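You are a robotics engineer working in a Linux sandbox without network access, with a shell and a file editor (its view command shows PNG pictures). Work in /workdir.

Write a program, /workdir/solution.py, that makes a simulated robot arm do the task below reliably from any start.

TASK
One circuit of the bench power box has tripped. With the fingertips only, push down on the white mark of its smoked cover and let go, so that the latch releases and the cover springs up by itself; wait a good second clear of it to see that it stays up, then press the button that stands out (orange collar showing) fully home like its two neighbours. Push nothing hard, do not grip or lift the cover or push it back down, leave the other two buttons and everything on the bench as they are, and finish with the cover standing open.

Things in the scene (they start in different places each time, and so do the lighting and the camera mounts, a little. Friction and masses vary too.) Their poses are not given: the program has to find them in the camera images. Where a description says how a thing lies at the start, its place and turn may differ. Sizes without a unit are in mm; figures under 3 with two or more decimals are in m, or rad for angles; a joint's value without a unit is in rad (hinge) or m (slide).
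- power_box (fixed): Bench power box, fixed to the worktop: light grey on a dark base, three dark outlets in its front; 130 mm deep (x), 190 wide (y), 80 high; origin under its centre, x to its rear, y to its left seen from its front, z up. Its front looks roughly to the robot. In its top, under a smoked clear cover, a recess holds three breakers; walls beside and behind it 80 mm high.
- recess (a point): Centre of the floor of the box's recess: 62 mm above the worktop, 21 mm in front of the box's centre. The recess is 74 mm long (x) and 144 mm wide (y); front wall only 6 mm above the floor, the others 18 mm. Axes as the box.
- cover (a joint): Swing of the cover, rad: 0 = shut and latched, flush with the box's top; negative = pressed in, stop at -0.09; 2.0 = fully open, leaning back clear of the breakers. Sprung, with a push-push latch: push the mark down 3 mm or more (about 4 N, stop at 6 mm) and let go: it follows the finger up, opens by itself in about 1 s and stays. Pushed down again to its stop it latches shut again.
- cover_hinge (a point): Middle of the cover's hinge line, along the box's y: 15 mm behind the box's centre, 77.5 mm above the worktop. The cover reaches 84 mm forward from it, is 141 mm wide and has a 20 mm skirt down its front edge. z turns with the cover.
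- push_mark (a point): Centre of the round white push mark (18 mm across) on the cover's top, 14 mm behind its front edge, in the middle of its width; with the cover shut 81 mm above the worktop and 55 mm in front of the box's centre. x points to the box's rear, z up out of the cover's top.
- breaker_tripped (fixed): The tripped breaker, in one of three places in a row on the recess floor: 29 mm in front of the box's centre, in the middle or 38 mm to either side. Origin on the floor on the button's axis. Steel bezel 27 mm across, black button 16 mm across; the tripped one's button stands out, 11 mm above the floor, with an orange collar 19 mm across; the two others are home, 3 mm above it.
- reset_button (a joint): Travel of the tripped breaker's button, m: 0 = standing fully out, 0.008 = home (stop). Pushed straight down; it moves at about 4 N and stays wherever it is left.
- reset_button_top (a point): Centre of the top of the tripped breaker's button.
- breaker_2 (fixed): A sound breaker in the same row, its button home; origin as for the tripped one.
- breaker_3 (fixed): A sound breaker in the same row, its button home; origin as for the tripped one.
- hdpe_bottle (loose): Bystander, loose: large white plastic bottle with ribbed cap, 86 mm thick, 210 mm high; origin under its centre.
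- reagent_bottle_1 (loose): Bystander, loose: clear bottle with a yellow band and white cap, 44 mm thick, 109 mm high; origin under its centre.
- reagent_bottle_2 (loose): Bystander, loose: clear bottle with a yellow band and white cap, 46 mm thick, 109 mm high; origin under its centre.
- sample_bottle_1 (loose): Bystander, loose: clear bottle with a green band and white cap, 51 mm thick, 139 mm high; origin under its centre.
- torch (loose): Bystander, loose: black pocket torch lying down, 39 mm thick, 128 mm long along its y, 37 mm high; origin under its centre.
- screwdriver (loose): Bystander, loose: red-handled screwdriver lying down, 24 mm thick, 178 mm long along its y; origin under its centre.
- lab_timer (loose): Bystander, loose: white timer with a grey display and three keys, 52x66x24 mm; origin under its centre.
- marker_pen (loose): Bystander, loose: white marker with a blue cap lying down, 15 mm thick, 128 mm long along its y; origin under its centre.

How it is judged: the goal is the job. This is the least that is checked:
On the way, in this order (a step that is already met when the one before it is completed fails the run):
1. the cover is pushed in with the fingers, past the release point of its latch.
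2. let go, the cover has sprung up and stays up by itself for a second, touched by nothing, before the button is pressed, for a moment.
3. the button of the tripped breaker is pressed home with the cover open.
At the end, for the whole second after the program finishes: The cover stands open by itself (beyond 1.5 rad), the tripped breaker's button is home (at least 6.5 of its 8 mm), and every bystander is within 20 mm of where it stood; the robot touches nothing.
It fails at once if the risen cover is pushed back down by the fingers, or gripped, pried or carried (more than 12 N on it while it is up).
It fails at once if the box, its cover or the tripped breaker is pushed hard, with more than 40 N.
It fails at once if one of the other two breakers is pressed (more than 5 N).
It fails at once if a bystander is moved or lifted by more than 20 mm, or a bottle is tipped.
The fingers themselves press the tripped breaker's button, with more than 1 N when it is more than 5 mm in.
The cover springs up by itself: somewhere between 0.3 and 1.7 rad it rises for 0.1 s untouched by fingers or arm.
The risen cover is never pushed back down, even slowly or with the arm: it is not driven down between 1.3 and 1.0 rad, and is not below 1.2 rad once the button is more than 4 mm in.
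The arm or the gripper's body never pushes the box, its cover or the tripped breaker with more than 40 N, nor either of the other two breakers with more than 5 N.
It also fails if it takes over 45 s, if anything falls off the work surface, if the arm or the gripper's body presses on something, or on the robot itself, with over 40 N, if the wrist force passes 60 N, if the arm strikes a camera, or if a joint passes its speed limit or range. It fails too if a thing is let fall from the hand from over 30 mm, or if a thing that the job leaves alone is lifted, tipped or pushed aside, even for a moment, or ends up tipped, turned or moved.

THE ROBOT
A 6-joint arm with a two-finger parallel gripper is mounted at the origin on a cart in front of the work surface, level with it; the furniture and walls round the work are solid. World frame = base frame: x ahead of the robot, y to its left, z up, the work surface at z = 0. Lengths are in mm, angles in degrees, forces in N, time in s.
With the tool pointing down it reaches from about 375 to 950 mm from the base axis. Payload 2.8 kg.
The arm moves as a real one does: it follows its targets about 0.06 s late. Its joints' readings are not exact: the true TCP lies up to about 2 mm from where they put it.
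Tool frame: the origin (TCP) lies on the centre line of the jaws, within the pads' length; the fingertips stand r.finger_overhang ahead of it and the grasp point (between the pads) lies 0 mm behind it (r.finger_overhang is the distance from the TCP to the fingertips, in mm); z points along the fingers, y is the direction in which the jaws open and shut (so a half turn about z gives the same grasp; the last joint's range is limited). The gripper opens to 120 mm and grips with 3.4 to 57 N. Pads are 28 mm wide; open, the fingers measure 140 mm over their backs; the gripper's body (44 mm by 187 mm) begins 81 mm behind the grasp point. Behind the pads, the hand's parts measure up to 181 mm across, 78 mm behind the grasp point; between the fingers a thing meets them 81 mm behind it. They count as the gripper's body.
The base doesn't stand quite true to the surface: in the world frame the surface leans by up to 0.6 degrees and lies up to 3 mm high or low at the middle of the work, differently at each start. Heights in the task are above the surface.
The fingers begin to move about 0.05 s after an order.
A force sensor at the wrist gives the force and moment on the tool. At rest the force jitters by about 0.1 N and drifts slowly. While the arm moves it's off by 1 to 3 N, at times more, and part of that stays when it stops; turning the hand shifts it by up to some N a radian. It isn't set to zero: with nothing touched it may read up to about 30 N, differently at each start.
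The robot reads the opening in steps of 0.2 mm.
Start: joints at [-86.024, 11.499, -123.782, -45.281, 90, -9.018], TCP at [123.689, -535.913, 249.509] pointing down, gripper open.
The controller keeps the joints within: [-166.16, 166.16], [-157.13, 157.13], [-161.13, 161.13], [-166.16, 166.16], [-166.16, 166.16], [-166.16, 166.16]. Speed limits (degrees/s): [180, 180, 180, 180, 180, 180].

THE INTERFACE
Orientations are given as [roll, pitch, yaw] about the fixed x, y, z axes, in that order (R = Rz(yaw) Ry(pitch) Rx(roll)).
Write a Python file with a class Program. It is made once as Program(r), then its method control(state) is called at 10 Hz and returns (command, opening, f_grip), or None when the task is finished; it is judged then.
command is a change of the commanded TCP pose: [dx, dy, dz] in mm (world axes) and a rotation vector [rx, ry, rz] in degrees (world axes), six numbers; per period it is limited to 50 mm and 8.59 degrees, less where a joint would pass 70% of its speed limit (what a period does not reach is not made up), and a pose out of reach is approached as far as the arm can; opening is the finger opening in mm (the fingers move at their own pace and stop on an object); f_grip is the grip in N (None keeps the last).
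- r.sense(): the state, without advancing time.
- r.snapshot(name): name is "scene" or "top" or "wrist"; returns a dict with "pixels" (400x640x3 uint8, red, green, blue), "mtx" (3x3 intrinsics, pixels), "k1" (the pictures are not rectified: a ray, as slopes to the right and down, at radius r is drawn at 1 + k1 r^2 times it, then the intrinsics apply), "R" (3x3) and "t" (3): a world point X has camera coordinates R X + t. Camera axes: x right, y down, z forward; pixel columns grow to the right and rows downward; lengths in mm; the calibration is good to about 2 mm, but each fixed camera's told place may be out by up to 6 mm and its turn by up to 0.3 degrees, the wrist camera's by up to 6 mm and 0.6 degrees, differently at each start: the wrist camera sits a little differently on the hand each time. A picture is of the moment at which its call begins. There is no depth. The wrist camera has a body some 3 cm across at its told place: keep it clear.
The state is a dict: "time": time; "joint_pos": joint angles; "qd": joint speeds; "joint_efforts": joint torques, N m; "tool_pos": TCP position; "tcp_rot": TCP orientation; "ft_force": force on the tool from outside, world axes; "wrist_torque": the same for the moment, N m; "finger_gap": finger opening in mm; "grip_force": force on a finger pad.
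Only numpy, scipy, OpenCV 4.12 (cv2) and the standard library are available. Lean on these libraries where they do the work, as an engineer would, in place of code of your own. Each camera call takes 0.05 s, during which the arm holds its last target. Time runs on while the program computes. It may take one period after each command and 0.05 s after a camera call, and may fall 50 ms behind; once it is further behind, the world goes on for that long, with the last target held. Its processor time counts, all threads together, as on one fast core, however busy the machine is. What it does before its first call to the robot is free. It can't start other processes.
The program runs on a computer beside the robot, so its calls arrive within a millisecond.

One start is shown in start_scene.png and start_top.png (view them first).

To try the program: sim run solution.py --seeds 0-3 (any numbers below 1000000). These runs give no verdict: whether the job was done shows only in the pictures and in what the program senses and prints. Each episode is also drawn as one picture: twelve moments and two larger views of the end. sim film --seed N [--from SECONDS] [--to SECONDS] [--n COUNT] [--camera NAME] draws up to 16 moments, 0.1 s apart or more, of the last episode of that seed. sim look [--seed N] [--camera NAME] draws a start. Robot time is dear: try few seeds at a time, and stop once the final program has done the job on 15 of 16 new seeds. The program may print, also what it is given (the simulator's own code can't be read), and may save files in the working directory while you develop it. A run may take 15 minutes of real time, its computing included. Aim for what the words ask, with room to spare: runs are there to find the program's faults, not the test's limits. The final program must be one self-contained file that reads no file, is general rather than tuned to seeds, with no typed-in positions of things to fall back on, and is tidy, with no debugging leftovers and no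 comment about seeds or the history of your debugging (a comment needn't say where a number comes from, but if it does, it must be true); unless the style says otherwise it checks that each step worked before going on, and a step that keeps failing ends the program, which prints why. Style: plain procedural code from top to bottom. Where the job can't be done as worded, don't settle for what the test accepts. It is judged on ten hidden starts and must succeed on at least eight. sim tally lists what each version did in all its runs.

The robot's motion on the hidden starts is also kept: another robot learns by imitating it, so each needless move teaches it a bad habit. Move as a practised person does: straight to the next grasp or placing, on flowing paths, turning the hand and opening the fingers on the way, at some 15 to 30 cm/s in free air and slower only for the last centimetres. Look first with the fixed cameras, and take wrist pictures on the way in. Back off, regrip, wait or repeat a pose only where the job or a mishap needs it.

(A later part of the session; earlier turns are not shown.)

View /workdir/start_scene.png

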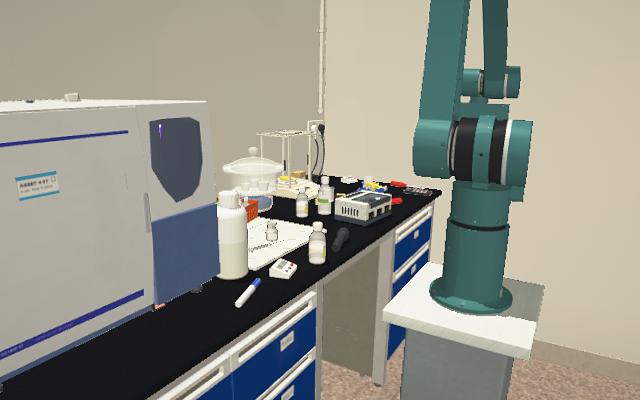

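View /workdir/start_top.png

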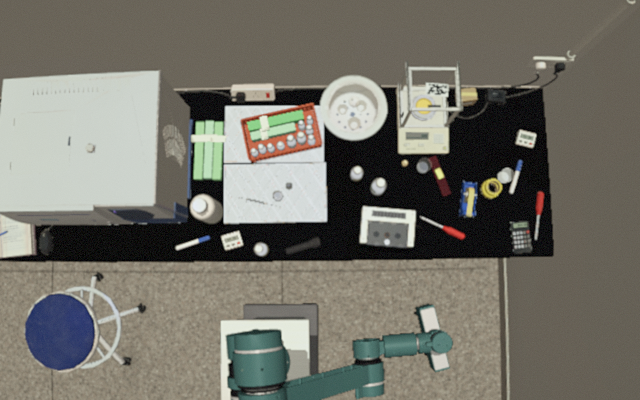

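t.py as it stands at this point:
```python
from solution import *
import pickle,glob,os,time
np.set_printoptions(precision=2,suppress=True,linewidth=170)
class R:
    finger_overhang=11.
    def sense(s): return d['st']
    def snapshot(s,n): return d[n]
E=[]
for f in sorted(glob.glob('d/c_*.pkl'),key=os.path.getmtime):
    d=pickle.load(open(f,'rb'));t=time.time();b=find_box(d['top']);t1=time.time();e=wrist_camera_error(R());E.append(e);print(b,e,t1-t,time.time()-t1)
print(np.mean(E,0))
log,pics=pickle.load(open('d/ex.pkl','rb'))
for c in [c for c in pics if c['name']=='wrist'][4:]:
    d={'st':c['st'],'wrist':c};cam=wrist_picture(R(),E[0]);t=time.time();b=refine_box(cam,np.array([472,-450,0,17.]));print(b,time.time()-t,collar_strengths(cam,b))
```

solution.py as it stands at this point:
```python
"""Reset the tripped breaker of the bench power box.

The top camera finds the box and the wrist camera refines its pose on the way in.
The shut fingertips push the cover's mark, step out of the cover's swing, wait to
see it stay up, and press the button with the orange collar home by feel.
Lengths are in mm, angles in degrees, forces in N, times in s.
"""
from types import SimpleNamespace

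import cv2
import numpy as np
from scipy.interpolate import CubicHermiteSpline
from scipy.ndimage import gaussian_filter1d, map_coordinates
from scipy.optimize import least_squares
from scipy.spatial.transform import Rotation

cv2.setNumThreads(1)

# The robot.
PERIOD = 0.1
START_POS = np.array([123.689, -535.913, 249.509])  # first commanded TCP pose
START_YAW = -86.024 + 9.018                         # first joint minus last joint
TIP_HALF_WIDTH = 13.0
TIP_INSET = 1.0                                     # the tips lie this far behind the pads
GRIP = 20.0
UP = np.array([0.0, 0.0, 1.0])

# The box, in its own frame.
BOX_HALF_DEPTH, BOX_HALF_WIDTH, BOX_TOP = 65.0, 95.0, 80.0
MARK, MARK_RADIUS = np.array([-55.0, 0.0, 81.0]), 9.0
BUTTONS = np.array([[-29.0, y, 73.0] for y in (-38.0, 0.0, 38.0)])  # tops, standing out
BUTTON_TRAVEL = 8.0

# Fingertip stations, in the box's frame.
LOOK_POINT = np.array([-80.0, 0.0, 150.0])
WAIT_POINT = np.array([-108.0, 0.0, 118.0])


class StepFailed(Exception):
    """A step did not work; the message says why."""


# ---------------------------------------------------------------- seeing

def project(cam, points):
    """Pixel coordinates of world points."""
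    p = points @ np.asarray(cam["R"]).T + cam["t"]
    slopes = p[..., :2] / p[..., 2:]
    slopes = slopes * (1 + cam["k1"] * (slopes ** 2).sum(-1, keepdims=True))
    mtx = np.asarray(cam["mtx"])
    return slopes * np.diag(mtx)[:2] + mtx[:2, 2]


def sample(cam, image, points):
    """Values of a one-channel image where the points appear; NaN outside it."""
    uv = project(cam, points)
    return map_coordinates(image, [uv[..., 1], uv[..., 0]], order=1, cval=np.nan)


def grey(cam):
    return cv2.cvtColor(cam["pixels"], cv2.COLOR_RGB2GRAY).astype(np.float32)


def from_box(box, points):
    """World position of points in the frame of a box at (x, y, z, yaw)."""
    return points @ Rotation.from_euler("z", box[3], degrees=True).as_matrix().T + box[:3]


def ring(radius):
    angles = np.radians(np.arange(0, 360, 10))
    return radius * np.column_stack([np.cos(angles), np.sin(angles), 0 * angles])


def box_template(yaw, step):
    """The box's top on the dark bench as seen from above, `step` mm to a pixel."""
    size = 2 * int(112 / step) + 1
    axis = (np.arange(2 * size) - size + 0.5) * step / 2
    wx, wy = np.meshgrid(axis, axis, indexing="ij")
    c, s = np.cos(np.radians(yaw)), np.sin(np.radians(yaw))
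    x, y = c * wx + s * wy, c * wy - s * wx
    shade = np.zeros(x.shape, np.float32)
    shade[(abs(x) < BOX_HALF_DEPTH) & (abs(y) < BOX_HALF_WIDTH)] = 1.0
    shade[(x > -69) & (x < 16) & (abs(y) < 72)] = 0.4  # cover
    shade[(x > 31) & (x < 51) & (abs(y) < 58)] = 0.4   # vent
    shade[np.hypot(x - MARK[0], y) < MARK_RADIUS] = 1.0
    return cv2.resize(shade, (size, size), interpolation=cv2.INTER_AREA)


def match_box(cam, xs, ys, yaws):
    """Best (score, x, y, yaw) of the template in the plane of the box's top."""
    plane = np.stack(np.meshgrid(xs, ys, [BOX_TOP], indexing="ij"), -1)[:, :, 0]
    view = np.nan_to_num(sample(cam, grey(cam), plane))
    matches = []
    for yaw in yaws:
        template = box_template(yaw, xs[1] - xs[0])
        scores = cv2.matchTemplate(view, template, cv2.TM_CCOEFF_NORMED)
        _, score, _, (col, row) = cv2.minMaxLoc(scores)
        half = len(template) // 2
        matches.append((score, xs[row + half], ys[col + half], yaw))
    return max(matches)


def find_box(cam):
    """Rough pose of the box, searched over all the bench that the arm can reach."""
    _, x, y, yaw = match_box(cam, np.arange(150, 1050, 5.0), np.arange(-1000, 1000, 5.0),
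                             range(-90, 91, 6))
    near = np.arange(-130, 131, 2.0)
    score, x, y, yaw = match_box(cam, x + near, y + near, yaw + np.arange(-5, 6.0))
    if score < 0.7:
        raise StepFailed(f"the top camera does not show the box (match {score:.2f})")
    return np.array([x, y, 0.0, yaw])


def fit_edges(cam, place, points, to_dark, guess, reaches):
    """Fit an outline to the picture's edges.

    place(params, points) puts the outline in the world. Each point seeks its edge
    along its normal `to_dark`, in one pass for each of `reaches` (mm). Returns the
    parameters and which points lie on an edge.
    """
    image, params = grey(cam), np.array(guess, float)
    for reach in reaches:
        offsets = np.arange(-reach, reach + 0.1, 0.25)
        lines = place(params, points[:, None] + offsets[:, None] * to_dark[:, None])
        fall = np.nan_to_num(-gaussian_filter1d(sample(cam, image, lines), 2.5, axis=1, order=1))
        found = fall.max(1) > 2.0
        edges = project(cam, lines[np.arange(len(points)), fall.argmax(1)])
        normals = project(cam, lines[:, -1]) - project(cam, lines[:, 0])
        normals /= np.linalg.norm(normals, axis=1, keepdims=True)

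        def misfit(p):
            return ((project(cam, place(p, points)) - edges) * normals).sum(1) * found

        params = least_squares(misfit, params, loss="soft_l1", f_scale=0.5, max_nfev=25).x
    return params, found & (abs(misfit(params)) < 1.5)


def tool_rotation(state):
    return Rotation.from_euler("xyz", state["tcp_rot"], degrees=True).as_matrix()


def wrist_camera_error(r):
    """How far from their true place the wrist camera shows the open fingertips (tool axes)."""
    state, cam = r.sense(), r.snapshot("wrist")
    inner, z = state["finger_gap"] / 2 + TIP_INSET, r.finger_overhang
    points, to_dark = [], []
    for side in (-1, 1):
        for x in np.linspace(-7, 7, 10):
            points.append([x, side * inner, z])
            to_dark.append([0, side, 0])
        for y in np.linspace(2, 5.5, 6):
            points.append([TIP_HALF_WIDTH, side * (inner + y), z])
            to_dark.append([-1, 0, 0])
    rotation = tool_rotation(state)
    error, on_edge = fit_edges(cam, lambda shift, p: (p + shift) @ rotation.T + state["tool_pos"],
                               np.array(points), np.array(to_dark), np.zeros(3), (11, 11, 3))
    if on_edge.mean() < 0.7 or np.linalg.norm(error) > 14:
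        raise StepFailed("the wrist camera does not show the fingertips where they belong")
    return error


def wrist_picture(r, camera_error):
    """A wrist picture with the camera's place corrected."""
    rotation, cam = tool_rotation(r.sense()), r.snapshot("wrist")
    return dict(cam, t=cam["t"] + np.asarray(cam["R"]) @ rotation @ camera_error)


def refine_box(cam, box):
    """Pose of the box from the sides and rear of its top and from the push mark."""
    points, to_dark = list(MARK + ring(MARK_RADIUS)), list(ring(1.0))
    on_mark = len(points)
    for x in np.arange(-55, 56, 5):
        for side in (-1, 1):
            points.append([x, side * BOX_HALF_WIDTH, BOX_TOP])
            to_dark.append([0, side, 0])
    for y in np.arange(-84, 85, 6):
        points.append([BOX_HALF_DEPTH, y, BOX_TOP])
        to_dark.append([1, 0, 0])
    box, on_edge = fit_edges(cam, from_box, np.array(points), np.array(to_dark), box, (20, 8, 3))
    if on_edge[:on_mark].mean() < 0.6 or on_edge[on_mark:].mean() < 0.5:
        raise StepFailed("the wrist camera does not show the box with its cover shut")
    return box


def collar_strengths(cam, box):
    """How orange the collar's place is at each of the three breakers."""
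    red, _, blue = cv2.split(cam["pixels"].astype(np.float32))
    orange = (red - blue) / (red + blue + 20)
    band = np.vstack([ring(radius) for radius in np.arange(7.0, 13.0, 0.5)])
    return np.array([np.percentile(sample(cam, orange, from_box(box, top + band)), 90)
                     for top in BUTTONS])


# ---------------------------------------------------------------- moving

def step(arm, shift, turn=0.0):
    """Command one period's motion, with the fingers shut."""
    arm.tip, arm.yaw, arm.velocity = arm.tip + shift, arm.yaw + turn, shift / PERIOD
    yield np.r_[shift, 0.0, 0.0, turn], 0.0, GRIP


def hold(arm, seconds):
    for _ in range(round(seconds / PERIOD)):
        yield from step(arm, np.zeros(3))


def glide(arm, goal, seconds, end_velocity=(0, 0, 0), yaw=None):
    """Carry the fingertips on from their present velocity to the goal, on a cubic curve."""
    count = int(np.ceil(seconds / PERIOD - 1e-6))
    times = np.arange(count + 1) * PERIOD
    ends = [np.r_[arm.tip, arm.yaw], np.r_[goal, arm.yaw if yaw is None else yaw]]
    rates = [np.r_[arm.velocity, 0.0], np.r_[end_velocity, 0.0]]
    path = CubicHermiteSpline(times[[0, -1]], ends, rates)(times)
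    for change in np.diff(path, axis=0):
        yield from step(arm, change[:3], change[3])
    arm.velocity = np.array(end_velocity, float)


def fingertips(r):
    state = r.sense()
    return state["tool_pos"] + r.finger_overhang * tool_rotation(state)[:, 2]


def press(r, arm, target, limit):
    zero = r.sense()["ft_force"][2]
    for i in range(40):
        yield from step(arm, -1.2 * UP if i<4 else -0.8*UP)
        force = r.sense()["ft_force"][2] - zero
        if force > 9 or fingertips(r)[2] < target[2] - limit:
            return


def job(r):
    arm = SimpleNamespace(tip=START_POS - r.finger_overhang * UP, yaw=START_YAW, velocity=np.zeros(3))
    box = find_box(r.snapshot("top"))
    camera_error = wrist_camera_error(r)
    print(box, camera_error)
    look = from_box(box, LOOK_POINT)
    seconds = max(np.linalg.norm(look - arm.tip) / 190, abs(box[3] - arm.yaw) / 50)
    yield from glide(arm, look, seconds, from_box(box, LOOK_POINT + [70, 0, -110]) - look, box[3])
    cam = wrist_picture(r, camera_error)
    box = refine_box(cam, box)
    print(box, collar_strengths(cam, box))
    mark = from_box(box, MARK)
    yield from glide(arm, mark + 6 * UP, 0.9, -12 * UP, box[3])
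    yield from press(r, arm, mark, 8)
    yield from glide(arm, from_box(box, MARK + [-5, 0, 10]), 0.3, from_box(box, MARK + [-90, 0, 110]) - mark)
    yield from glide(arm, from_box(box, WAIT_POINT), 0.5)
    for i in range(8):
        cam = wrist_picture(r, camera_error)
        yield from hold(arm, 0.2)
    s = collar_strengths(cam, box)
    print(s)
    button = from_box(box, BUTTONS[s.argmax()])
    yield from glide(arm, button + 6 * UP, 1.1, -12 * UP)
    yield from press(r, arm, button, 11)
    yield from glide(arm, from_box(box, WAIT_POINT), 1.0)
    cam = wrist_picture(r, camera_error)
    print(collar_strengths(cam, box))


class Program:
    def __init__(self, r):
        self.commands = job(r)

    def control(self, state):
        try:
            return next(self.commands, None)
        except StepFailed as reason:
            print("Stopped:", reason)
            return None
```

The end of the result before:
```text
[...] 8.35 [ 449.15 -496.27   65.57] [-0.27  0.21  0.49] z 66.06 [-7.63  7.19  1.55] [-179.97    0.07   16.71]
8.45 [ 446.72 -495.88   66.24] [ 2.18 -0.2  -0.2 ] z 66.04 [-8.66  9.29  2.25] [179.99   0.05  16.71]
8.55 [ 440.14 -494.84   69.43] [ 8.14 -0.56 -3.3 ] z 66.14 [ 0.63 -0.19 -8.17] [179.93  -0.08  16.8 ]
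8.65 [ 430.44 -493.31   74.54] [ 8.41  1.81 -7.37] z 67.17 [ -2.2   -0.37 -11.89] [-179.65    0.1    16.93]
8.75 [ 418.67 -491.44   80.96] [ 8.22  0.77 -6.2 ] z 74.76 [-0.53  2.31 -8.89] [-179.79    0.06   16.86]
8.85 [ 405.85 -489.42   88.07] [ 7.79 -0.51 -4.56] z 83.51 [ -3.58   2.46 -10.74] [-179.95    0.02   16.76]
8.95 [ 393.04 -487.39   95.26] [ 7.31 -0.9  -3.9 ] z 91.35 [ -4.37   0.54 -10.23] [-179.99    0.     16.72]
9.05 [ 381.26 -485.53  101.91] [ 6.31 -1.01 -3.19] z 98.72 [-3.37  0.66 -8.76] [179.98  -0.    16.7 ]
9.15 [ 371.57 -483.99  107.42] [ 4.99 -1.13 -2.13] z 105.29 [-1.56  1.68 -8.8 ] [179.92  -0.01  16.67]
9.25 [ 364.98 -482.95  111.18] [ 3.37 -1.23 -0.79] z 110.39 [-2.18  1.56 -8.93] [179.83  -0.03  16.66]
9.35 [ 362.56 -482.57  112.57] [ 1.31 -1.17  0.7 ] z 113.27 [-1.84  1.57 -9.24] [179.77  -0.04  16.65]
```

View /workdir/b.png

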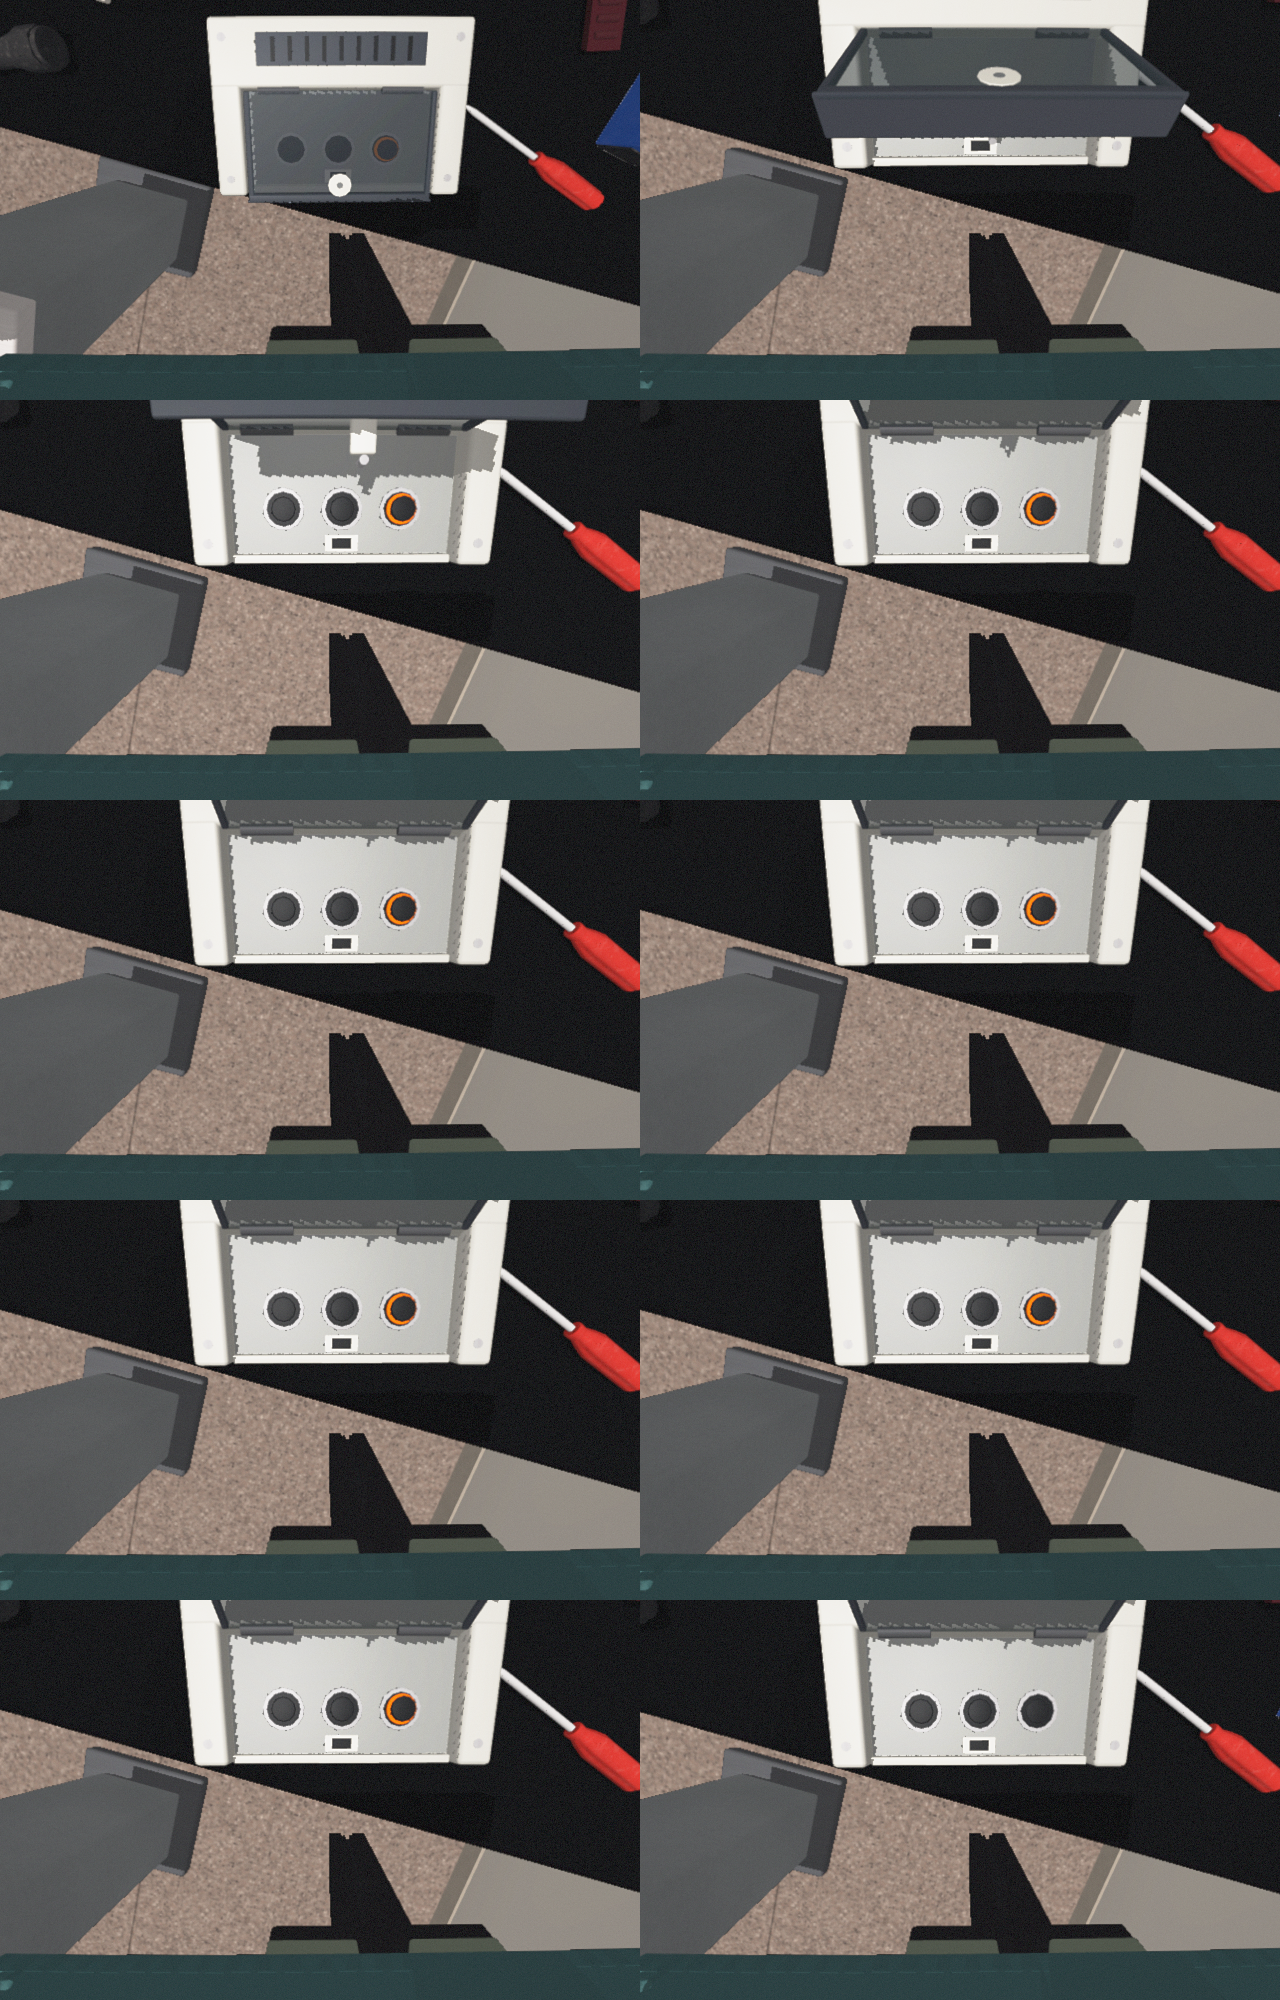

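```bash
cd /workdir; cat > t.py <<'E'
from solution import *
import pickle,glob,os,time
np.set_printoptions(precision=2,suppress=True,linewidth=170)
log,pics=pickle.load(open('d/ex.pkl','rb'))
class R:
    finger_overhang=11.
    def sense(s): return d['st']
    def snapshot(s,n): return d
w=[c for c in pics if c['name']=='wrist']
d=w[0];e=wrist_camera_error(R());print(e)
# triangulate the mark alone, and the edges alone with free half width
cams=[]
for d in w[4:]:
    cam=wrist_picture(R(),e);b=refine_box(cam,np.array([472,-450,0,17.]))
    m,ok=fit_edges(cam,lambda p,P:P+np.r_[p,0]+from_box(b,MARK),ring(9),ring(1),[0,0],(3,2))
    cams.append((cam,project(cam,from_box(b,MARK)+np.r_[m,0]),b))
for idx in([0,1,4],[0,1,2,3,4]):
  f=least_squares(lambda X:np.concatenate([project(cams[i][0],X)-cams[i][1] for i in idx]),[413,-467,80.]);print(f.x,f.fun)
log,pics=pickle.load(open('d/r_0def8.pkl','rb'))
b=np.array([ 466.00589331,-451.53638314,-5.4328315,16.698]);e=np.array([-2.865,1.712,-1.669])
HINGE=np.array([15,0,77.5])
def cover_angle(cam,box):
    ang=np.arange(0,2.11,.05)[:,None,None]; s=np.arange(8,30,1.)[None,:,None]; side=np.array([-1,1.])
    im=np.log(grey(cam)+10)
    def rail(y): return sample(cam,im,from_box(box,HINGE+np.stack(np.broadcast_arrays(-s*np.cos(ang),side*y,s*np.sin(ang)),-1)))
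    return np.nanmean(rail(72.5)-rail(69),axis=(1,2))
o=[]
for d in pics[2:]:
    cam=wrist_picture(R(),e); sc=cover_angle(cam,b+[0,0,3,0]); print(d['st']['time'],np.nanargmax(sc)*.05,sc[::2])
d=pics[2];a=cv2.resize(d['pixels'][0:220,180:500,::-1],None,fx=4,fy=4,interpolation=cv2.INTER_NEAREST)
d=pics[8];cam=wrist_picture(R(),e);c=cv2.resize(d['pixels'][0:220,180:500,::-1],None,fx=4,fy=4,interpolation=cv2.INTER_NEAREST)
for t in BUTTONS:
  for u in project(cam,from_box(b+[0,0,6,0],t+[0,0,-9]+ring(13.5))): cv2.circle(c,(int((u[0]-180+.5)*4),int((u[1]+.5)*4)),1,(0,255,0),-1)
cv2.imwrite('a.png',np.vstack([a,c]))
E
python3 t.py
```

View /workdir/a.png

View /workdir/pics/film_10_0.png

```text
[-2.91  1.75 -1.61]
[ 414.63 -466.97   84.81] [ 0.33 -0.35  0.19  0.14 -0.46  0.11]
[ 415.01 -467.     86.22] [ 0.45 -0.66  0.45  0.12  1.42  0.75  0.52 -0.84 -0.09 -0.16]
2.0 0.4 [ 0.33  0.41  0.56  0.66  0.67  0.62  0.57  0.5   0.47  0.42  0.37  0.34  0.31  0.3   0.27  0.26  0.22  0.11  0.03  0.01  0.   -0.  ]
4.45 1.2000000000000002 [ 0.01  0.06  0.11  0.15  0.17  0.2   0.26  0.22 -0.01 -0.3  -0.35  0.15  0.83  0.64  0.44  0.32  0.2   0.09  0.02  0.    0.   -0.  ]
4.7 1.6 [ 0.03  0.12  0.24  0.29  0.33  0.31  0.28  0.25  0.22  0.2   0.18  0.16  0.15  0.15  0.2   0.36  1.03  0.42  0.16  0.06  0.   -0.01]
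4.95 1.9000000000000001 [0.04 0.14 0.28 0.39 0.44 0.42 0.38 0.34 0.29 0.25 0.24 0.21 0.19 0.17 0.16 0.17 0.17 0.26 0.77 1.24 1.1  0.88]
5.2 2.0 [0.04 0.13 0.28 0.39 0.44 0.42 0.38 0.34 0.29 0.26 0.24 0.22 0.19 0.17 0.17 0.16 0.15 0.18 0.37 1.11 1.35 1.24]
5.45 2.0 [0.04 0.13 0.28 0.39 0.44 0.42 0.37 0.34 0.29 0.25 0.24 0.21 0.19 0.17 0.17 0.16 0.15 0.17 0.36 1.11 1.35 1.25]
5.7 2.0 [0.04 0.13 0.28 0.39 0.44 0.42 0.38 0.34 0.29 0.26 0.24 0.21 0.19 0.17 0.17 0.16 0.15 0.17 0.36 1.11 1.35 1.25]
5.95 2.0 [0.04 0.13 0.28 0.39 0.44 0.42 0.38 0.34 0.29 0.26 0.24 0.21 0.19 0.17 0.17 0.16 0.15 0.18 0.36 1.11 1.35 1.24]
6.2 2.0 [0.04 0.14 0.28 0.39 0.44 0.42 0.38 0.34 0.29 0.26 0.24 0.21 0.19 0.17 0.17 0.17 0.15 0.17 0.36 1.11 1.35 1.24]
9.35 2.0 [0.04 0.14 0.28 0.38 0.44 0.42 0.37 0.33 0.29 0.25 0.23 0.21 0.19 0.18 0.16 0.16 0.15 0.17 0.37 1.04 1.33 1.2 ]
```

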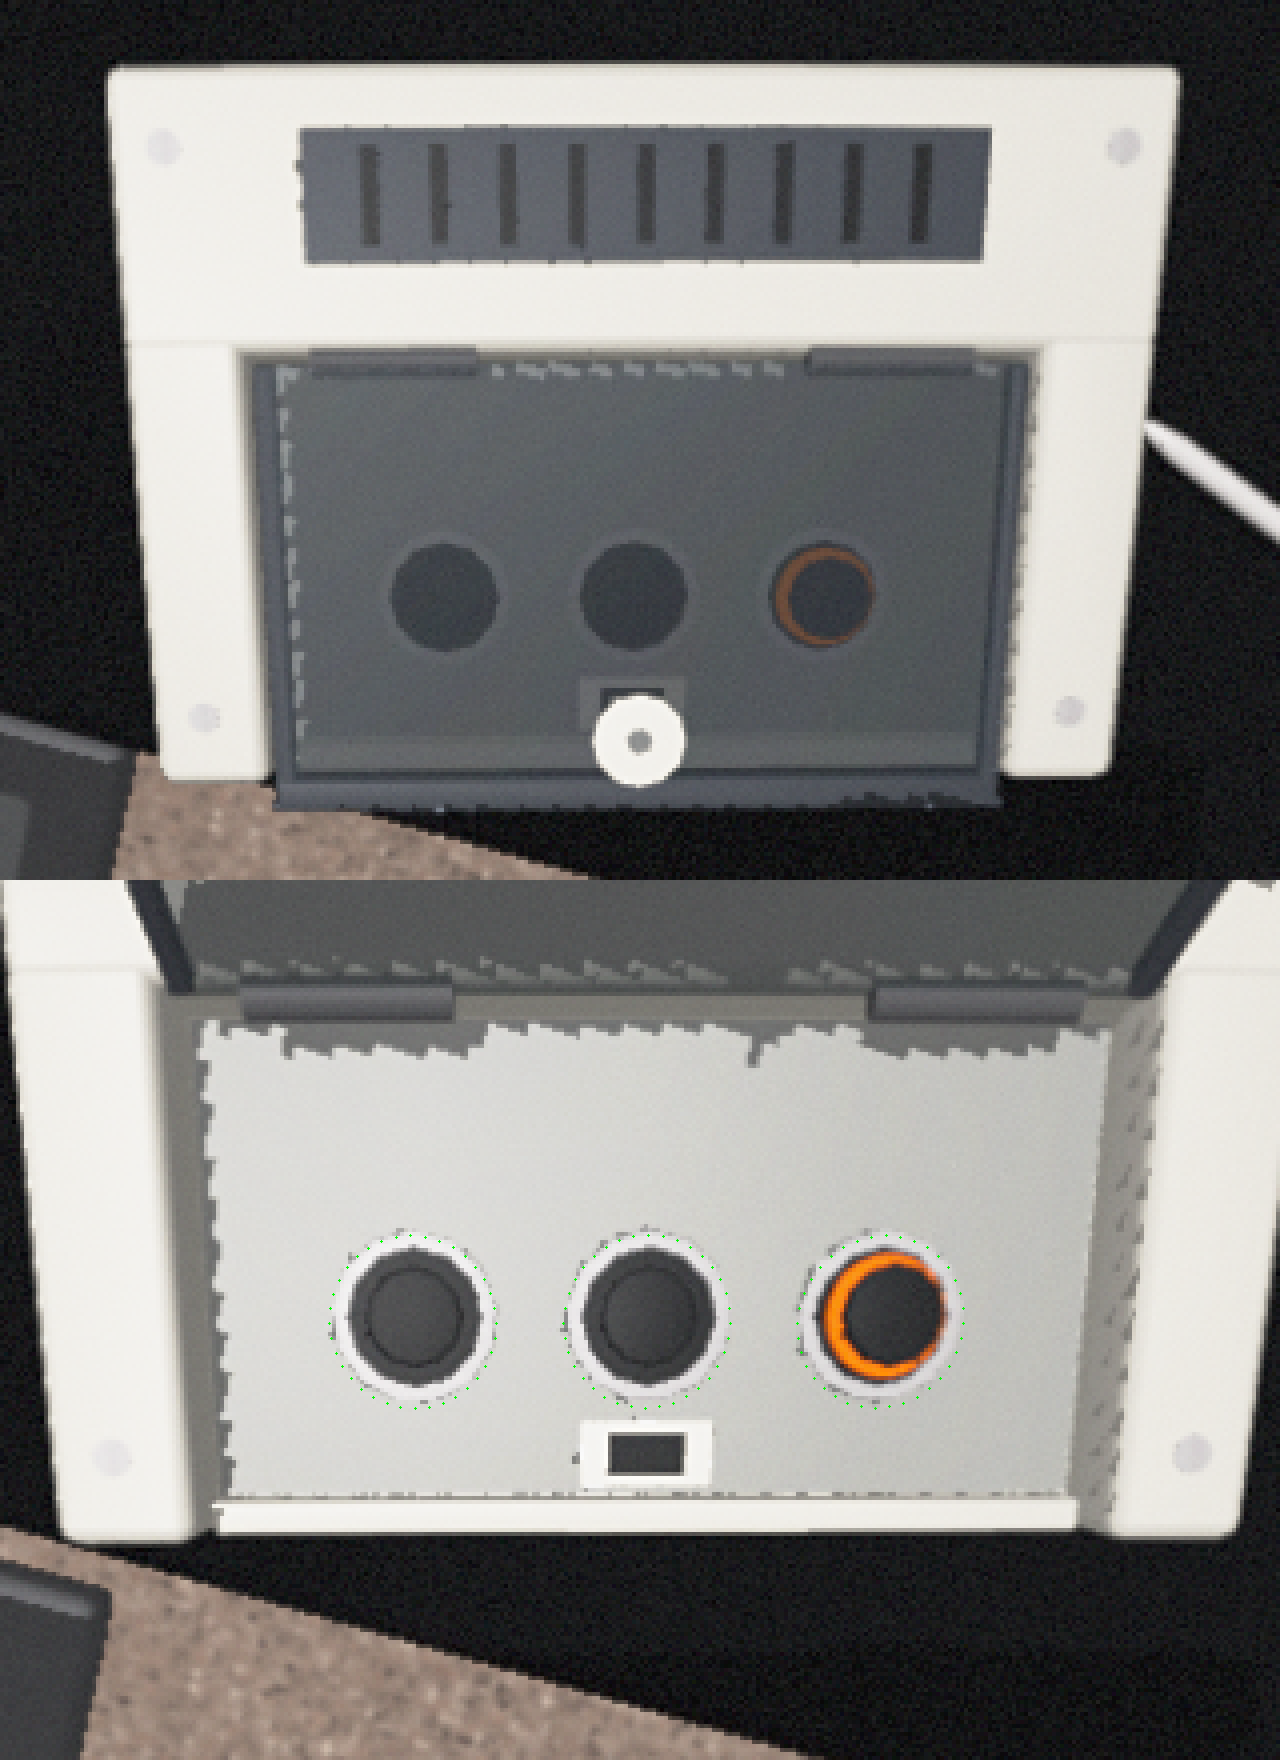

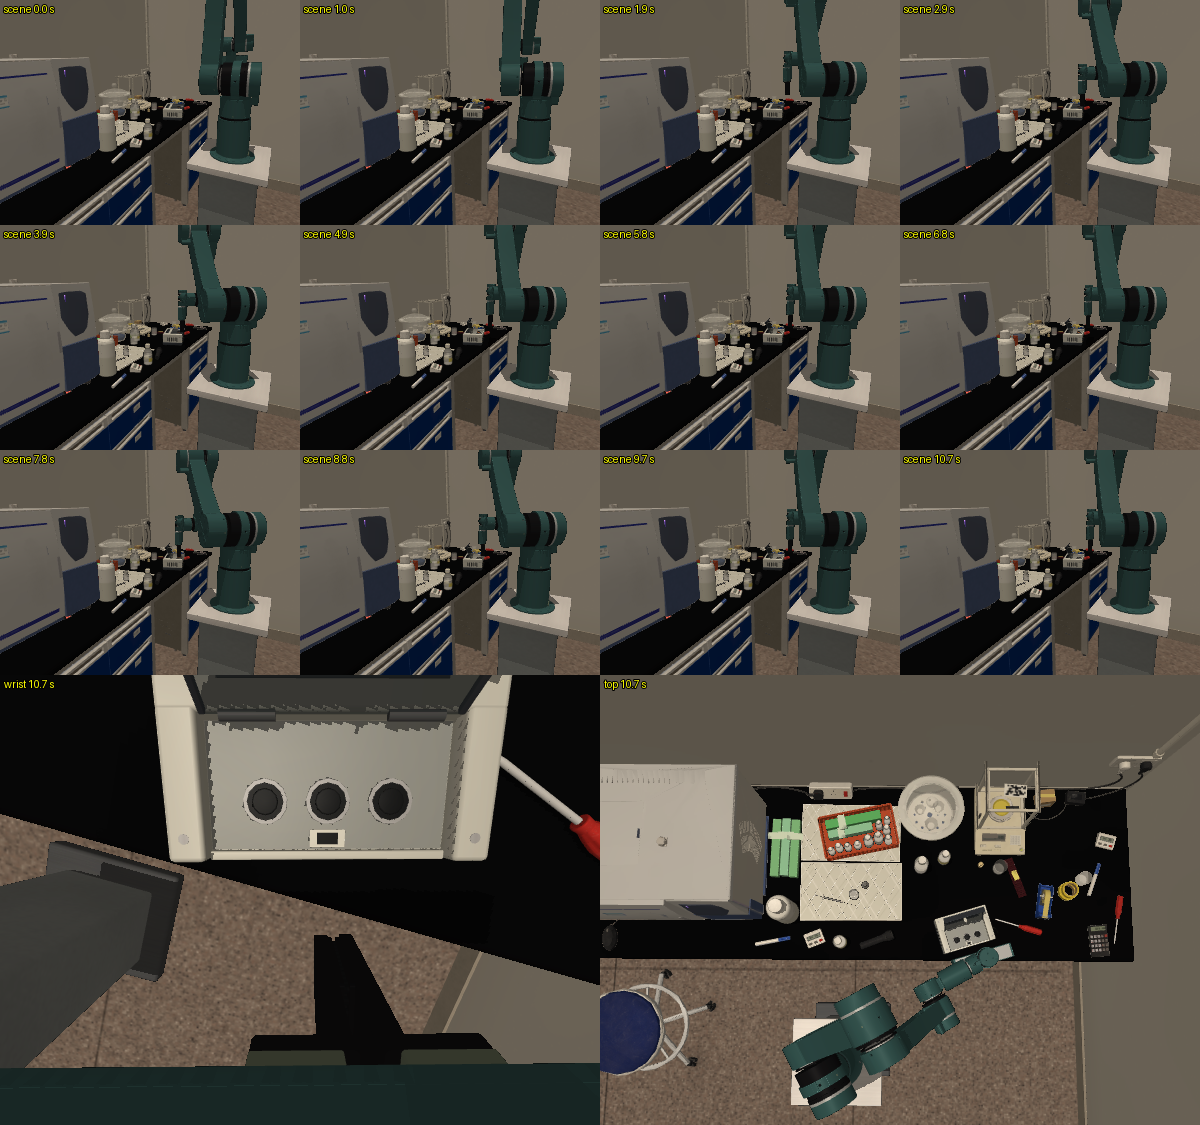

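```bash
cd /workdir; cat > ed.py <<'E'
s=open('solution.py').read()
def rep(a,b):
    global s
    assert s.count(a)==1,a
    s=s.replace(a,b)
a=s.index('# The robot.');b=s.index('class StepFailed')
s=s[:a]+'''# The robot.
PERIOD = 0.1
START_POS = np.array([123.689, -535.913, 249.509])  # where the TCP is commanded at the start
START_YAW = -86.024 + 9.018                         # first joint minus last joint
TIP_HALF_WIDTH = 13.0                               # of a fingertip's outline
TIP_INSET = 1.0                                     # of that outline, behind the pad's face
GRIP = 20.0
UP = np.array([0.0, 0.0, 1.0])

# The box, in its own frame.
BOX_HALF_DEPTH, BOX_HALF_WIDTH, BOX_TOP = 65.0, 95.0, 80.0
BOX_RIM = 77.0  # height of the outline of the top's rounded edges
HINGE, COVER_HALF_WIDTH = np.array([15.0, 0.0, 77.5]), 70.5
MARK, MARK_RADIUS, MARK_TRAVEL = np.array([-55.0, 0.0, 81.0]), 9.0, 6.0
BUTTONS = np.array([[-29.0, y, 73.0] for y in (-38.0, 0.0, 38.0)])  # tops, standing out
BUTTON_TRAVEL = 8.0

# Fingertip stations, in the box's frame.
LOOK_POINT = np.array([-68.0, 0.0, 160.0])  # the wrist camera sees the whole top
WAIT_POINT = np.array([-96.0, 0.0, 130.0])  # clear of the cover's swing, its hinge in view

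TOUCH_FORCE = 2.0
STOP_FORCE = 8.5  # about twice what moves the cover or the button
OPEN_ANGLE = 1.7  # rad
ORANGE = 0.25     # least strength of a collar that shows
TRIES = 3


'''+s[b:]
a=s.index('def match_box');b=s.index('def fit_edges')
s=s[:a]+'''def match_box(cam, xs, ys, yaws):
    """Box pose at which the template fits best, sought on a grid in the plane of its top."""
    plane = np.stack(np.meshgrid(xs, ys, [BOX_TOP], indexing="ij"), -1)[:, :, 0]
    view = np.nan_to_num(sample(cam, grey(cam), plane))
    matches = []
    for yaw in yaws:
        template = box_template(yaw, xs[1] - xs[0])
        scores = cv2.matchTemplate(view, template, cv2.TM_CCOEFF_NORMED)
        _, score, _, (col, row) = cv2.minMaxLoc(scores)
        half = len(template) // 2
        matches.append((score, xs[row + half], ys[col + half], yaw))
    score, x, y, yaw = max(matches)
    if score < 0.5:
        raise StepFailed(f"the box is not in the picture (best match {score:.2f})")
    return np.array([x, y, 0.0, yaw])


def match_box_near(cam, box, turns):
    near = np.arange(-140, 141, 2.0)
    return match_box(cam, box[0] + near, box[1] + near, box[3] + np.array(turns))


def find_box(cam):
    """Rough pose of the box, sought wherever the arm can reach on the bench."""
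    box = match_box(cam, np.arange(150, 1050, 5.0), np.arange(-1000, 1000, 5.0), range(-90, 91, 6))
    return match_box_near(cam, box, range(-5, 6))


'''+s[b:]
rep('side * BOX_HALF_WIDTH, BOX_TOP]','side * BOX_HALF_WIDTH, BOX_RIM]')
rep('[BOX_HALF_DEPTH, y, BOX_TOP]','[BOX_HALF_DEPTH, y, BOX_RIM]')
rep('''np.array(to_dark), box, (20, 8, 3))''','''np.array(to_dark),
                             match_box_near(cam, box, [0]), (8, 3))''')
a=s.index('# ---------------------------------------------------------------- moving')
s=s[:a]+'''def cover_is_shut(cam, box):
    """Whether the white mark lies where it does on the shut cover."""
    inside, outside = (np.median(sample(cam, grey(cam), from_box(box, MARK + ring(radius))))
                       for radius in (MARK_RADIUS - 3, MARK_RADIUS + 3))
    return inside > 1.4 * outside


def cover_angle(cam, box):
    """Swing (rad) of the risen cover, from the slant of its dark sides against the box."""
    angles = np.arange(0.8, 2.11, 0.05)
    angle, along, side = np.meshgrid(angles, np.arange(8, 30), [-1, 1], indexing="ij")
    image = np.log(grey(cam) + 10)

    def brightness(y):
        points = np.stack([-along * np.cos(angle), side * y, along * np.sin(angle)], -1)
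        return sample(cam, image, from_box(box, HINGE + points))

    contrast = brightness(COVER_HALF_WIDTH + 2) - brightness(COVER_HALF_WIDTH - 1.5)
    contrast = np.ma.masked_invalid(contrast).mean(axis=(1, 2)).filled(0)
    return angles[contrast.argmax()] if contrast.max() > 0.4 else 0.0


'''+s[a:]
a=s.index('def fingertips')
s=s[:a]+'''def press(r, arm, lowest):
    """Push straight down to a stop. Returns its height, or None if there is none above `lowest`."""
    unloaded, speed = r.sense()["ft_force"][2], 15.0
    while arm.tip[2] > lowest:
        yield from step(arm, -speed * PERIOD * UP)
        state = r.sense()
        force = state["ft_force"][2] - unloaded
        if force > STOP_FORCE:
            return state["tool_pos"][2] - r.finger_overhang
        if force > TOUCH_FORCE:
            speed = 7.0
    return None


def lift_off(arm, height, end_velocity):
    """Unload the fingertips straight upward, then rise by `height` into the next move."""
    yield from step(arm, 3 * UP)
    yield from glide(arm, arm.tip + height * UP + 0.04 * end_velocity * [1, 1, 0], 0.2, end_velocity)


# ---------------------------------------------------------------- the job

def open_cover(r, arm, box, camera_error):
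    """Push the mark and step clear. Returns how much higher the box felt than it looked."""
    mark = from_box(box, MARK)
    for _ in range(TRIES):
        yield from glide(arm, mark + 6 * UP, 0.9, -15 * UP, box[3])
        stop = yield from press(r, arm, mark[2] - MARK_TRAVEL - 8)
        yield from lift_off(arm, 12, along_box(box, [-110, 0, 90]))
        yield from glide(arm, from_box(box, WAIT_POINT), 0.5)
        if stop is None:
            raise StepFailed("the fingertips did not meet the cover's stop")
        yield from hold(arm, 0.3)
        if not cover_is_shut(wrist_picture(r, camera_error), box):
            return stop - (mark[2] - MARK_TRAVEL)
    raise StepFailed("the cover's latch does not release")


def watch_cover(r, arm, box, camera_error):
    """See the cover come up and stay up for a second. Returns the last picture."""
    deadline = r.sense()["time"] + 3.0
    while cover_angle(wrist_picture(r, camera_error), box) < OPEN_ANGLE:
        if r.sense()["time"] > deadline:
            raise StepFailed("the cover does not spring fully up")
        yield from hold(arm, 0.2)
    yield from hold(arm, 1.1)
    cam = wrist_picture(r, camera_error)
    if cover_angle(cam, box) < OPEN_ANGLE:
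        raise StepFailed("the cover does not stay up")
    return cam


def reset_breaker(r, arm, box, camera_error, tripped, height_error):
    """Press the button to its stop, and rise to where the camera sees that it is home."""
    button = from_box(box, BUTTONS[tripped]) + height_error * UP
    home = button[2] - BUTTON_TRAVEL
    for _ in range(TRIES):
        yield from glide(arm, button + 16 * UP, 0.7, -70 * UP)
        yield from glide(arm, button + 4 * UP, 0.3, -15 * UP)
        stop = yield from press(r, arm, home - 4)
        yield from lift_off(arm, 15, along_box(box, [-30, 0, 130]))
        yield from glide(arm, button + along_box(box, [-25, 0, 50]), 0.5)
        cam = wrist_picture(r, camera_error)
        if cover_angle(cam, box) < OPEN_ANGLE:
            raise StepFailed("the cover no longer stands open")
        if stop is not None and stop < home + 2 and collar_strengths(cam, box)[tripped] < ORANGE:
            return
    raise StepFailed("the button does not go home")


def job(r):
    arm = SimpleNamespace(tip=START_POS - r.finger_overhang * UP, yaw=START_YAW,
                          velocity=np.zeros(3))
    box = find_box(r.snapshot("top"))
    camera_error = wrist_camera_error(r)

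    # Shut the fingers and turn to the box on the way; take a close look in passing.
    look = from_box(box, LOOK_POINT)
    seconds = max(np.linalg.norm(look - arm.tip) / 200, abs(box[3] - arm.yaw) / 50)
    yield from glide(arm, look, seconds, along_box(box, [45, 0, -125]), box[3])
    box = refine_box(wrist_picture(r, camera_error), box)

    height_error = yield from open_cover(r, arm, box, camera_error)
    cam = yield from watch_cover(r, arm, box, camera_error)

    collars = collar_strengths(cam, box)
    if np.count_nonzero(collars > ORANGE) != 1:
        raise StepFailed(f"no single breaker shows an orange collar ({collars.round(2)})")
    yield from reset_breaker(r, arm, box, camera_error, collars.argmax(), height_error)
    print("Done: the button is home and the cover stands open.")


'''+s[s.index('class Program'):]
a=s.index('def from_box');b=s.index('def ring')
s=s[:a]+'''def along_box(box, vectors):
    """World directions of vectors in the axes of a box at (x, y, z, yaw)."""
    return vectors @ Rotation.from_euler("z", box[3], degrees=True).as_matrix().T


def from_box(box, points):
    """World positions of points in the box's frame."""
    return along_box(box, points) + box[:3]


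'''+s[b:]
open('solution.py','w').write(s)
E
python3 ed.py
cat >> wrap.txt <<'E'
np.set_printoptions(precision=2,suppress=True)
def _spy(n):
    f=globals()[n]
    def g(*a):
        v=f(*a); print(n,np.round(v,2)); return v
    globals()[n]=g
for _n in 'find_box wrist_camera_error refine_box cover_is_shut cover_angle collar_strengths'.split(): _spy(_n)
_pr=press
def press(r,arm,lowest):
    v=yield from _pr(r,arm,lowest); print('stop-lowest',v and round(v-lowest,2),'xy err',(r.sense()['tool_pos']-arm.tip)[:2]); return v
E
cat solution.py wrap.txt > dev.py; sim run dev.py --seeds 1-7
```

```text
seed 1: stopped at 4.90 s: the program stopped with an error, or used up its computing time (4.9 s)
  peaks (forces smoothed over 0.04 s; joint_speed as a share of its limit): {'wrist_N': 16.56, 'joint_speed': 0.18}
  printed:
    Traceback (most recent call last):
    numpy._core._exceptions._UFuncOutputCastingError: Cannot cast ufunc 'multiply' output from dtype('float64') to dtype('bool') with casting rule 'same_kind'
    
    During handling of the above exception, another exception occurred:
    
    Traceback (most recent call last):
      File "/workdir/dev.py", line 371, in control
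        c=s.p.control(st); s.log.append((st,c))
      File "/workdir/dev.py", line 356, in control
        return next(self.commands, None)
      File "/workdir/dev.py", line 340, in job
        height_error = yield from open_cover(r, arm, box, camera_error)
                       ^^^^^^^^^^^^^^^^^^^^^^^^^^^^^^^^^^^^^^^^^^^^^^^^
      File "/workdir/dev.py", line 291, in open_cover
        if not cover_is_shut(wrist_picture(r, camera_error), box):
               ~~~~~~~~~~~~~^^^^^^^^^^^^^^^^^^^^^^^^^^^^^^^^^^^^^
      File "/workdir/dev.py", line 380, in g
        v=f(*a); print(n,np.round(v,2)); return v
                         ~~~~~~~~^^^^^
    numpy._core._exceptions._UFuncOutputCastingError: Cannot cast ufunc 'multiply' output from dtype('float64') to dtype('bool') with casting rule 'same_kind'
    find_box [ 475. -428.    0.  -10.]
    wrist_camera_error [-2.34 -3.97 -0.58]
    refine_box [ 476.92 -439.53   -3.51   -9.64]
    stop-lowest 11.86 xy err [0.89 0.09]
seed 2: stopped at 5.10 s: the program stopped with an error, or used up its computing time (5.1 s)
  peaks (forces smoothed over 0.04 s; joint_speed as a share of its limit): {'wrist_N': 12.79, 'joint_speed': 0.16}
  printed:
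    Traceback (most recent call last):
    numpy._core._exceptions._UFuncOutputCastingError: Cannot cast ufunc 'multiply' output from dtype('float64') to dtype('bool') with casting rule 'same_kind'
    
    During handling of the above exception, another exception occurred:
    
    Traceback (most recent call last):
      File "/workdir/dev.py", line 371, in control
        c=s.p.control(st); s.log.append((st,c))
      File "/workdir/dev.py", line 356, in control
        return next(self.commands, None)
      File "/workdir/dev.py", line 340, in job
        height_error = yield from open_cover(r, arm, box, camera_error)
                       ^^^^^^^^^^^^^^^^^^^^^^^^^^^^^^^^^^^^^^^^^^^^^^^^
      File "/workdir/dev.py", line 291, in open_cover
        if not cover_is_shut(wrist_picture(r, camera_error), box):
               ~~~~~~~~~~~~~^^^^^^^^^^^^^^^^^^^^^^^^^^^^^^^^^^^^^
      File "/workdir/dev.py", line 380, in g
        v=f(*a); print(n,np.round(v,2)); return v
                         ~~~~~~~~^^^^^
    numpy._core._exceptions._UFuncOutputCastingError: Cannot cast ufunc 'multiply' output from dtype('float64') to dtype('bool') with casting rule 'same_kind'
    find_box [ 488. -420.    0.  -21.]
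    wrist_camera_error [-4.06  1.28  0.49]
    refine_box [ 479.44 -423.43   -6.8   -21.14]
    stop-lowest 12.15 xy err [ 0.98 -0.76]
seed 3: stopped at 5.30 s: the program stopped with an error, or used up its computing time (5.3 s)
  peaks (forces smoothed over 0.04 s; joint_speed as a share of its limit): {'wrist_N': 15.02, 'joint_speed': 0.16}
  printed:
    Traceback (most recent call last):
    numpy._core._exceptions._UFuncOutputCastingError: Cannot cast ufunc 'multiply' output from dtype('float64') to dtype('bool') with casting rule 'same_kind'
    
    During handling of the above exception, another exception occurred:
    
    Traceback (most recent call last):
      File "/workdir/dev.py", line 371, in control
        c=s.p.control(st); s.log.append((st,c))
      File "/workdir/dev.py", line 356, in control
        return next(self.commands, None)
      File "/workdir/dev.py", line 340, in job
        height_error = yield from open_cover(r, arm, box, camera_error)
                       ^^^^^^^^^^^^^^^^^^^^^^^^^^^^^^^^^^^^^^^^^^^^^^^^
      File "/workdir/dev.py", line 291, in open_cover
        if not cover_is_shut(wrist_picture(r, camera_error), box):
               ~~~~~~~~~~~~~^^^^^^^^^^^^^^^^^^^^^^^^^^^^^^^^^^^^^
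      File "/workdir/dev.py", line 380, in g
        v=f(*a); print(n,np.round(v,2)); return v
                         ~~~~~~~~^^^^^
    numpy._core._exceptions._UFuncOutputCastingError: Cannot cast ufunc 'multiply' output from dtype('float64') to dtype('bool') with casting rule 'same_kind'
    find_box [ 522. -407.    0.   -5.]
    wrist_camera_error [ 0.57  0.18 -2.34]
    refine_box [ 519.61 -401.22   -7.4    -4.98]
    stop-lowest 10.99 xy err [ 0.72 -0.76]
seed 4: stopped at 4.80 s: the program stopped with an error, or used up its computing time (4.8 s)
  peaks (forces smoothed over 0.04 s; joint_speed as a share of its limit): {'wrist_N': 14.08, 'joint_speed': 0.16}
  printed:
    Traceback (most recent call last):
    numpy._core._exceptions._UFuncOutputCastingError: Cannot cast ufunc 'multiply' output from dtype('float64') to dtype('bool') with casting rule 'same_kind'
    
    During handling of the above exception, another exception occurred:
    
    Traceback (most recent call last):
      File "/workdir/dev.py", line 371, in control
        c=s.p.control(st); s.log.append((st,c))
      File "/workdir/dev.py", line 356, in control
        return next(self.commands, None)
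      File "/workdir/dev.py", line 340, in job
        height_error = yield from open_cover(r, arm, box, camera_error)
                       ^^^^^^^^^^^^^^^^^^^^^^^^^^^^^^^^^^^^^^^^^^^^^^^^
      File "/workdir/dev.py", line 291, in open_cover
        if not cover_is_shut(wrist_picture(r, camera_error), box):
               ~~~~~~~~~~~~~^^^^^^^^^^^^^^^^^^^^^^^^^^^^^^^^^^^^^
      File "/workdir/dev.py", line 380, in g
        v=f(*a); print(n,np.round(v,2)); return v
                         ~~~~~~~~^^^^^
    numpy._core._exceptions._UFuncOutputCastingError: Cannot cast ufunc 'multiply' output from dtype('float64') to dtype('bool') with casting rule 'same_kind'
    find_box [ 478. -452.    0.  -14.]
    wrist_camera_error [1.3  0.18 4.9 ]
    refine_box [ 483.67 -453.93   -0.3   -13.72]
    stop-lowest 11.67 xy err [ 0.17 -0.34]
seed 5: stopped at 5.20 s: the program stopped with an error, or used up its computing time (5.2 s)
  peaks (forces smoothed over 0.04 s; joint_speed as a share of its limit): {'wrist_N': 17.44, 'joint_speed': 0.17}
  printed:
    Traceback (most recent call last):
    numpy._core._exceptions._UFuncOutputCastingError: Cannot cast ufunc 'multiply' output from dtype('float64') to dtype('bool') with casting rule 'same_kind'
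    
    During handling of the above exception, another exception occurred:
    
    Traceback (most recent call last):
      File "/workdir/dev.py", line 371, in control
        c=s.p.control(st); s.log.append((st,c))
      File "/workdir/dev.py", line 356, in control
        return next(self.commands, None)
      File "/workdir/dev.py", line 340, in job
        height_error = yield from open_cover(r, arm, box, camera_error)
                       ^^^^^^^^^^^^^^^^^^^^^^^^^^^^^^^^^^^^^^^^^^^^^^^^
      File "/workdir/dev.py", line 291, in open_cover
        if not cover_is_shut(wrist_picture(r, camera_error), box):
               ~~~~~~~~~~~~~^^^^^^^^^^^^^^^^^^^^^^^^^^^^^^^^^^^^^
      File "/workdir/dev.py", line 380, in g
        v=f(*a); print(n,np.round(v,2)); return v
                         ~~~~~~~~^^^^^
    numpy._core._exceptions._UFuncOutputCastingError: Cannot cast ufunc 'multiply' output from dtype('float64') to dtype('bool') with casting rule 'same_kind'
    find_box [ 480. -348.    0.  -17.]
    wrist_camera_error [4.15 1.74 2.25]
    refine_box [ 480.18 -349.98   -6.19  -16.88]
    stop-lowest 11.72 xy err [0.45 0.15]
seed 6: stopped at 5.00 s: the program stopped with an error, or used up its computing time (5.0 s)
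  peaks (forces smoothed over 0.04 s; joint_speed as a share of its limit): {'wrist_N': 13.08, 'joint_speed': 0.19}
  printed:
    Traceback (most recent call last):
    numpy._core._exceptions._UFuncOutputCastingError: Cannot cast ufunc 'multiply' output from dtype('float64') to dtype('bool') with casting rule 'same_kind'
    
    During handling of the above exception, another exception occurred:
    
    Traceback (most recent call last):
      File "/workdir/dev.py", line 371, in control
        c=s.p.control(st); s.log.append((st,c))
      File "/workdir/dev.py", line 356, in control
        return next(self.commands, None)
      File "/workdir/dev.py", line 340, in job
        height_error = yield from open_cover(r, arm, box, camera_error)
                       ^^^^^^^^^^^^^^^^^^^^^^^^^^^^^^^^^^^^^^^^^^^^^^^^
      File "/workdir/dev.py", line 291, in open_cover
        if not cover_is_shut(wrist_picture(r, camera_error), box):
               ~~~~~~~~~~~~~^^^^^^^^^^^^^^^^^^^^^^^^^^^^^^^^^^^^^
      File "/workdir/dev.py", line 380, in g
        v=f(*a); print(n,np.round(v,2)); return v
                         ~~~~~~~~^^^^^
    numpy._core._exceptions._UFuncOutputCastingError: Cannot cast ufunc 'multiply' output from dtype('float64') to dtype('bool') with casting rule 'same_kind'
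    find_box [ 472. -403.    0.   -5.]
    wrist_camera_error [ 0.26  1.93 -4.37]
    refine_box [ 465.6  -400.83   -1.49   -5.33]
    stop-lowest 11.83 xy err [ 0.71 -0.14]
seed 7: stopped at 5.50 s: the program stopped with an error, or used up its computing time (5.5 s)
  peaks (forces smoothed over 0.04 s; joint_speed as a share of its limit): {'wrist_N': 14.38, 'joint_speed': 0.17}
  printed:
    Traceback (most recent call last):
    numpy._core._exceptions._UFuncOutputCastingError: Cannot cast ufunc 'multiply' output from dtype('float64') to dtype('bool') with casting rule 'same_kind'
    
    During handling of the above exception, another exception occurred:
    
    Traceback (most recent call last):
      File "/workdir/dev.py", line 371, in control
        c=s.p.control(st); s.log.append((st,c))
      File "/workdir/dev.py", line 356, in control
        return next(self.commands, None)
      File "/workdir/dev.py", line 340, in job
        height_error = yield from open_cover(r, arm, box, camera_error)
                       ^^^^^^^^^^^^^^^^^^^^^^^^^^^^^^^^^^^^^^^^^^^^^^^^
      File "/workdir/dev.py", line 291, in open_cover
        if not cover_is_shut(wrist_picture(r, camera_error), box):
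               ~~~~~~~~~~~~~^^^^^^^^^^^^^^^^^^^^^^^^^^^^^^^^^^^^^
      File "/workdir/dev.py", line 380, in g
        v=f(*a); print(n,np.round(v,2)); return v
                         ~~~~~~~~^^^^^
    numpy._core._exceptions._UFuncOutputCastingError: Cannot cast ufunc 'multiply' output from dtype('float64') to dtype('bool') with casting rule 'same_kind'
    find_box [ 578. -395.    0.  -29.]
    wrist_camera_error [ 0.09 -1.36 -1.66]
    refine_box [ 570.68 -395.85   -4.39  -29.05]
    stop-lowest 11.82 xy err [ 1.02 -0.55]
seed 1 drawn, picture: /workdir/pics/film_17_1.png
seed 2 drawn, picture: /workdir/pics/film_17_2.png
seed 3 drawn, picture: /workdir/pics/film_17_3.png
seed 4 drawn, picture: /workdir/pics/film_17_4.png
seed 5 drawn, picture: /workdir/pics/film_17_5.png
seed 6 drawn, picture: /workdir/pics/film_17_6.png
seed 7 drawn, picture: /workdir/pics/film_17_7.png
7 run
```

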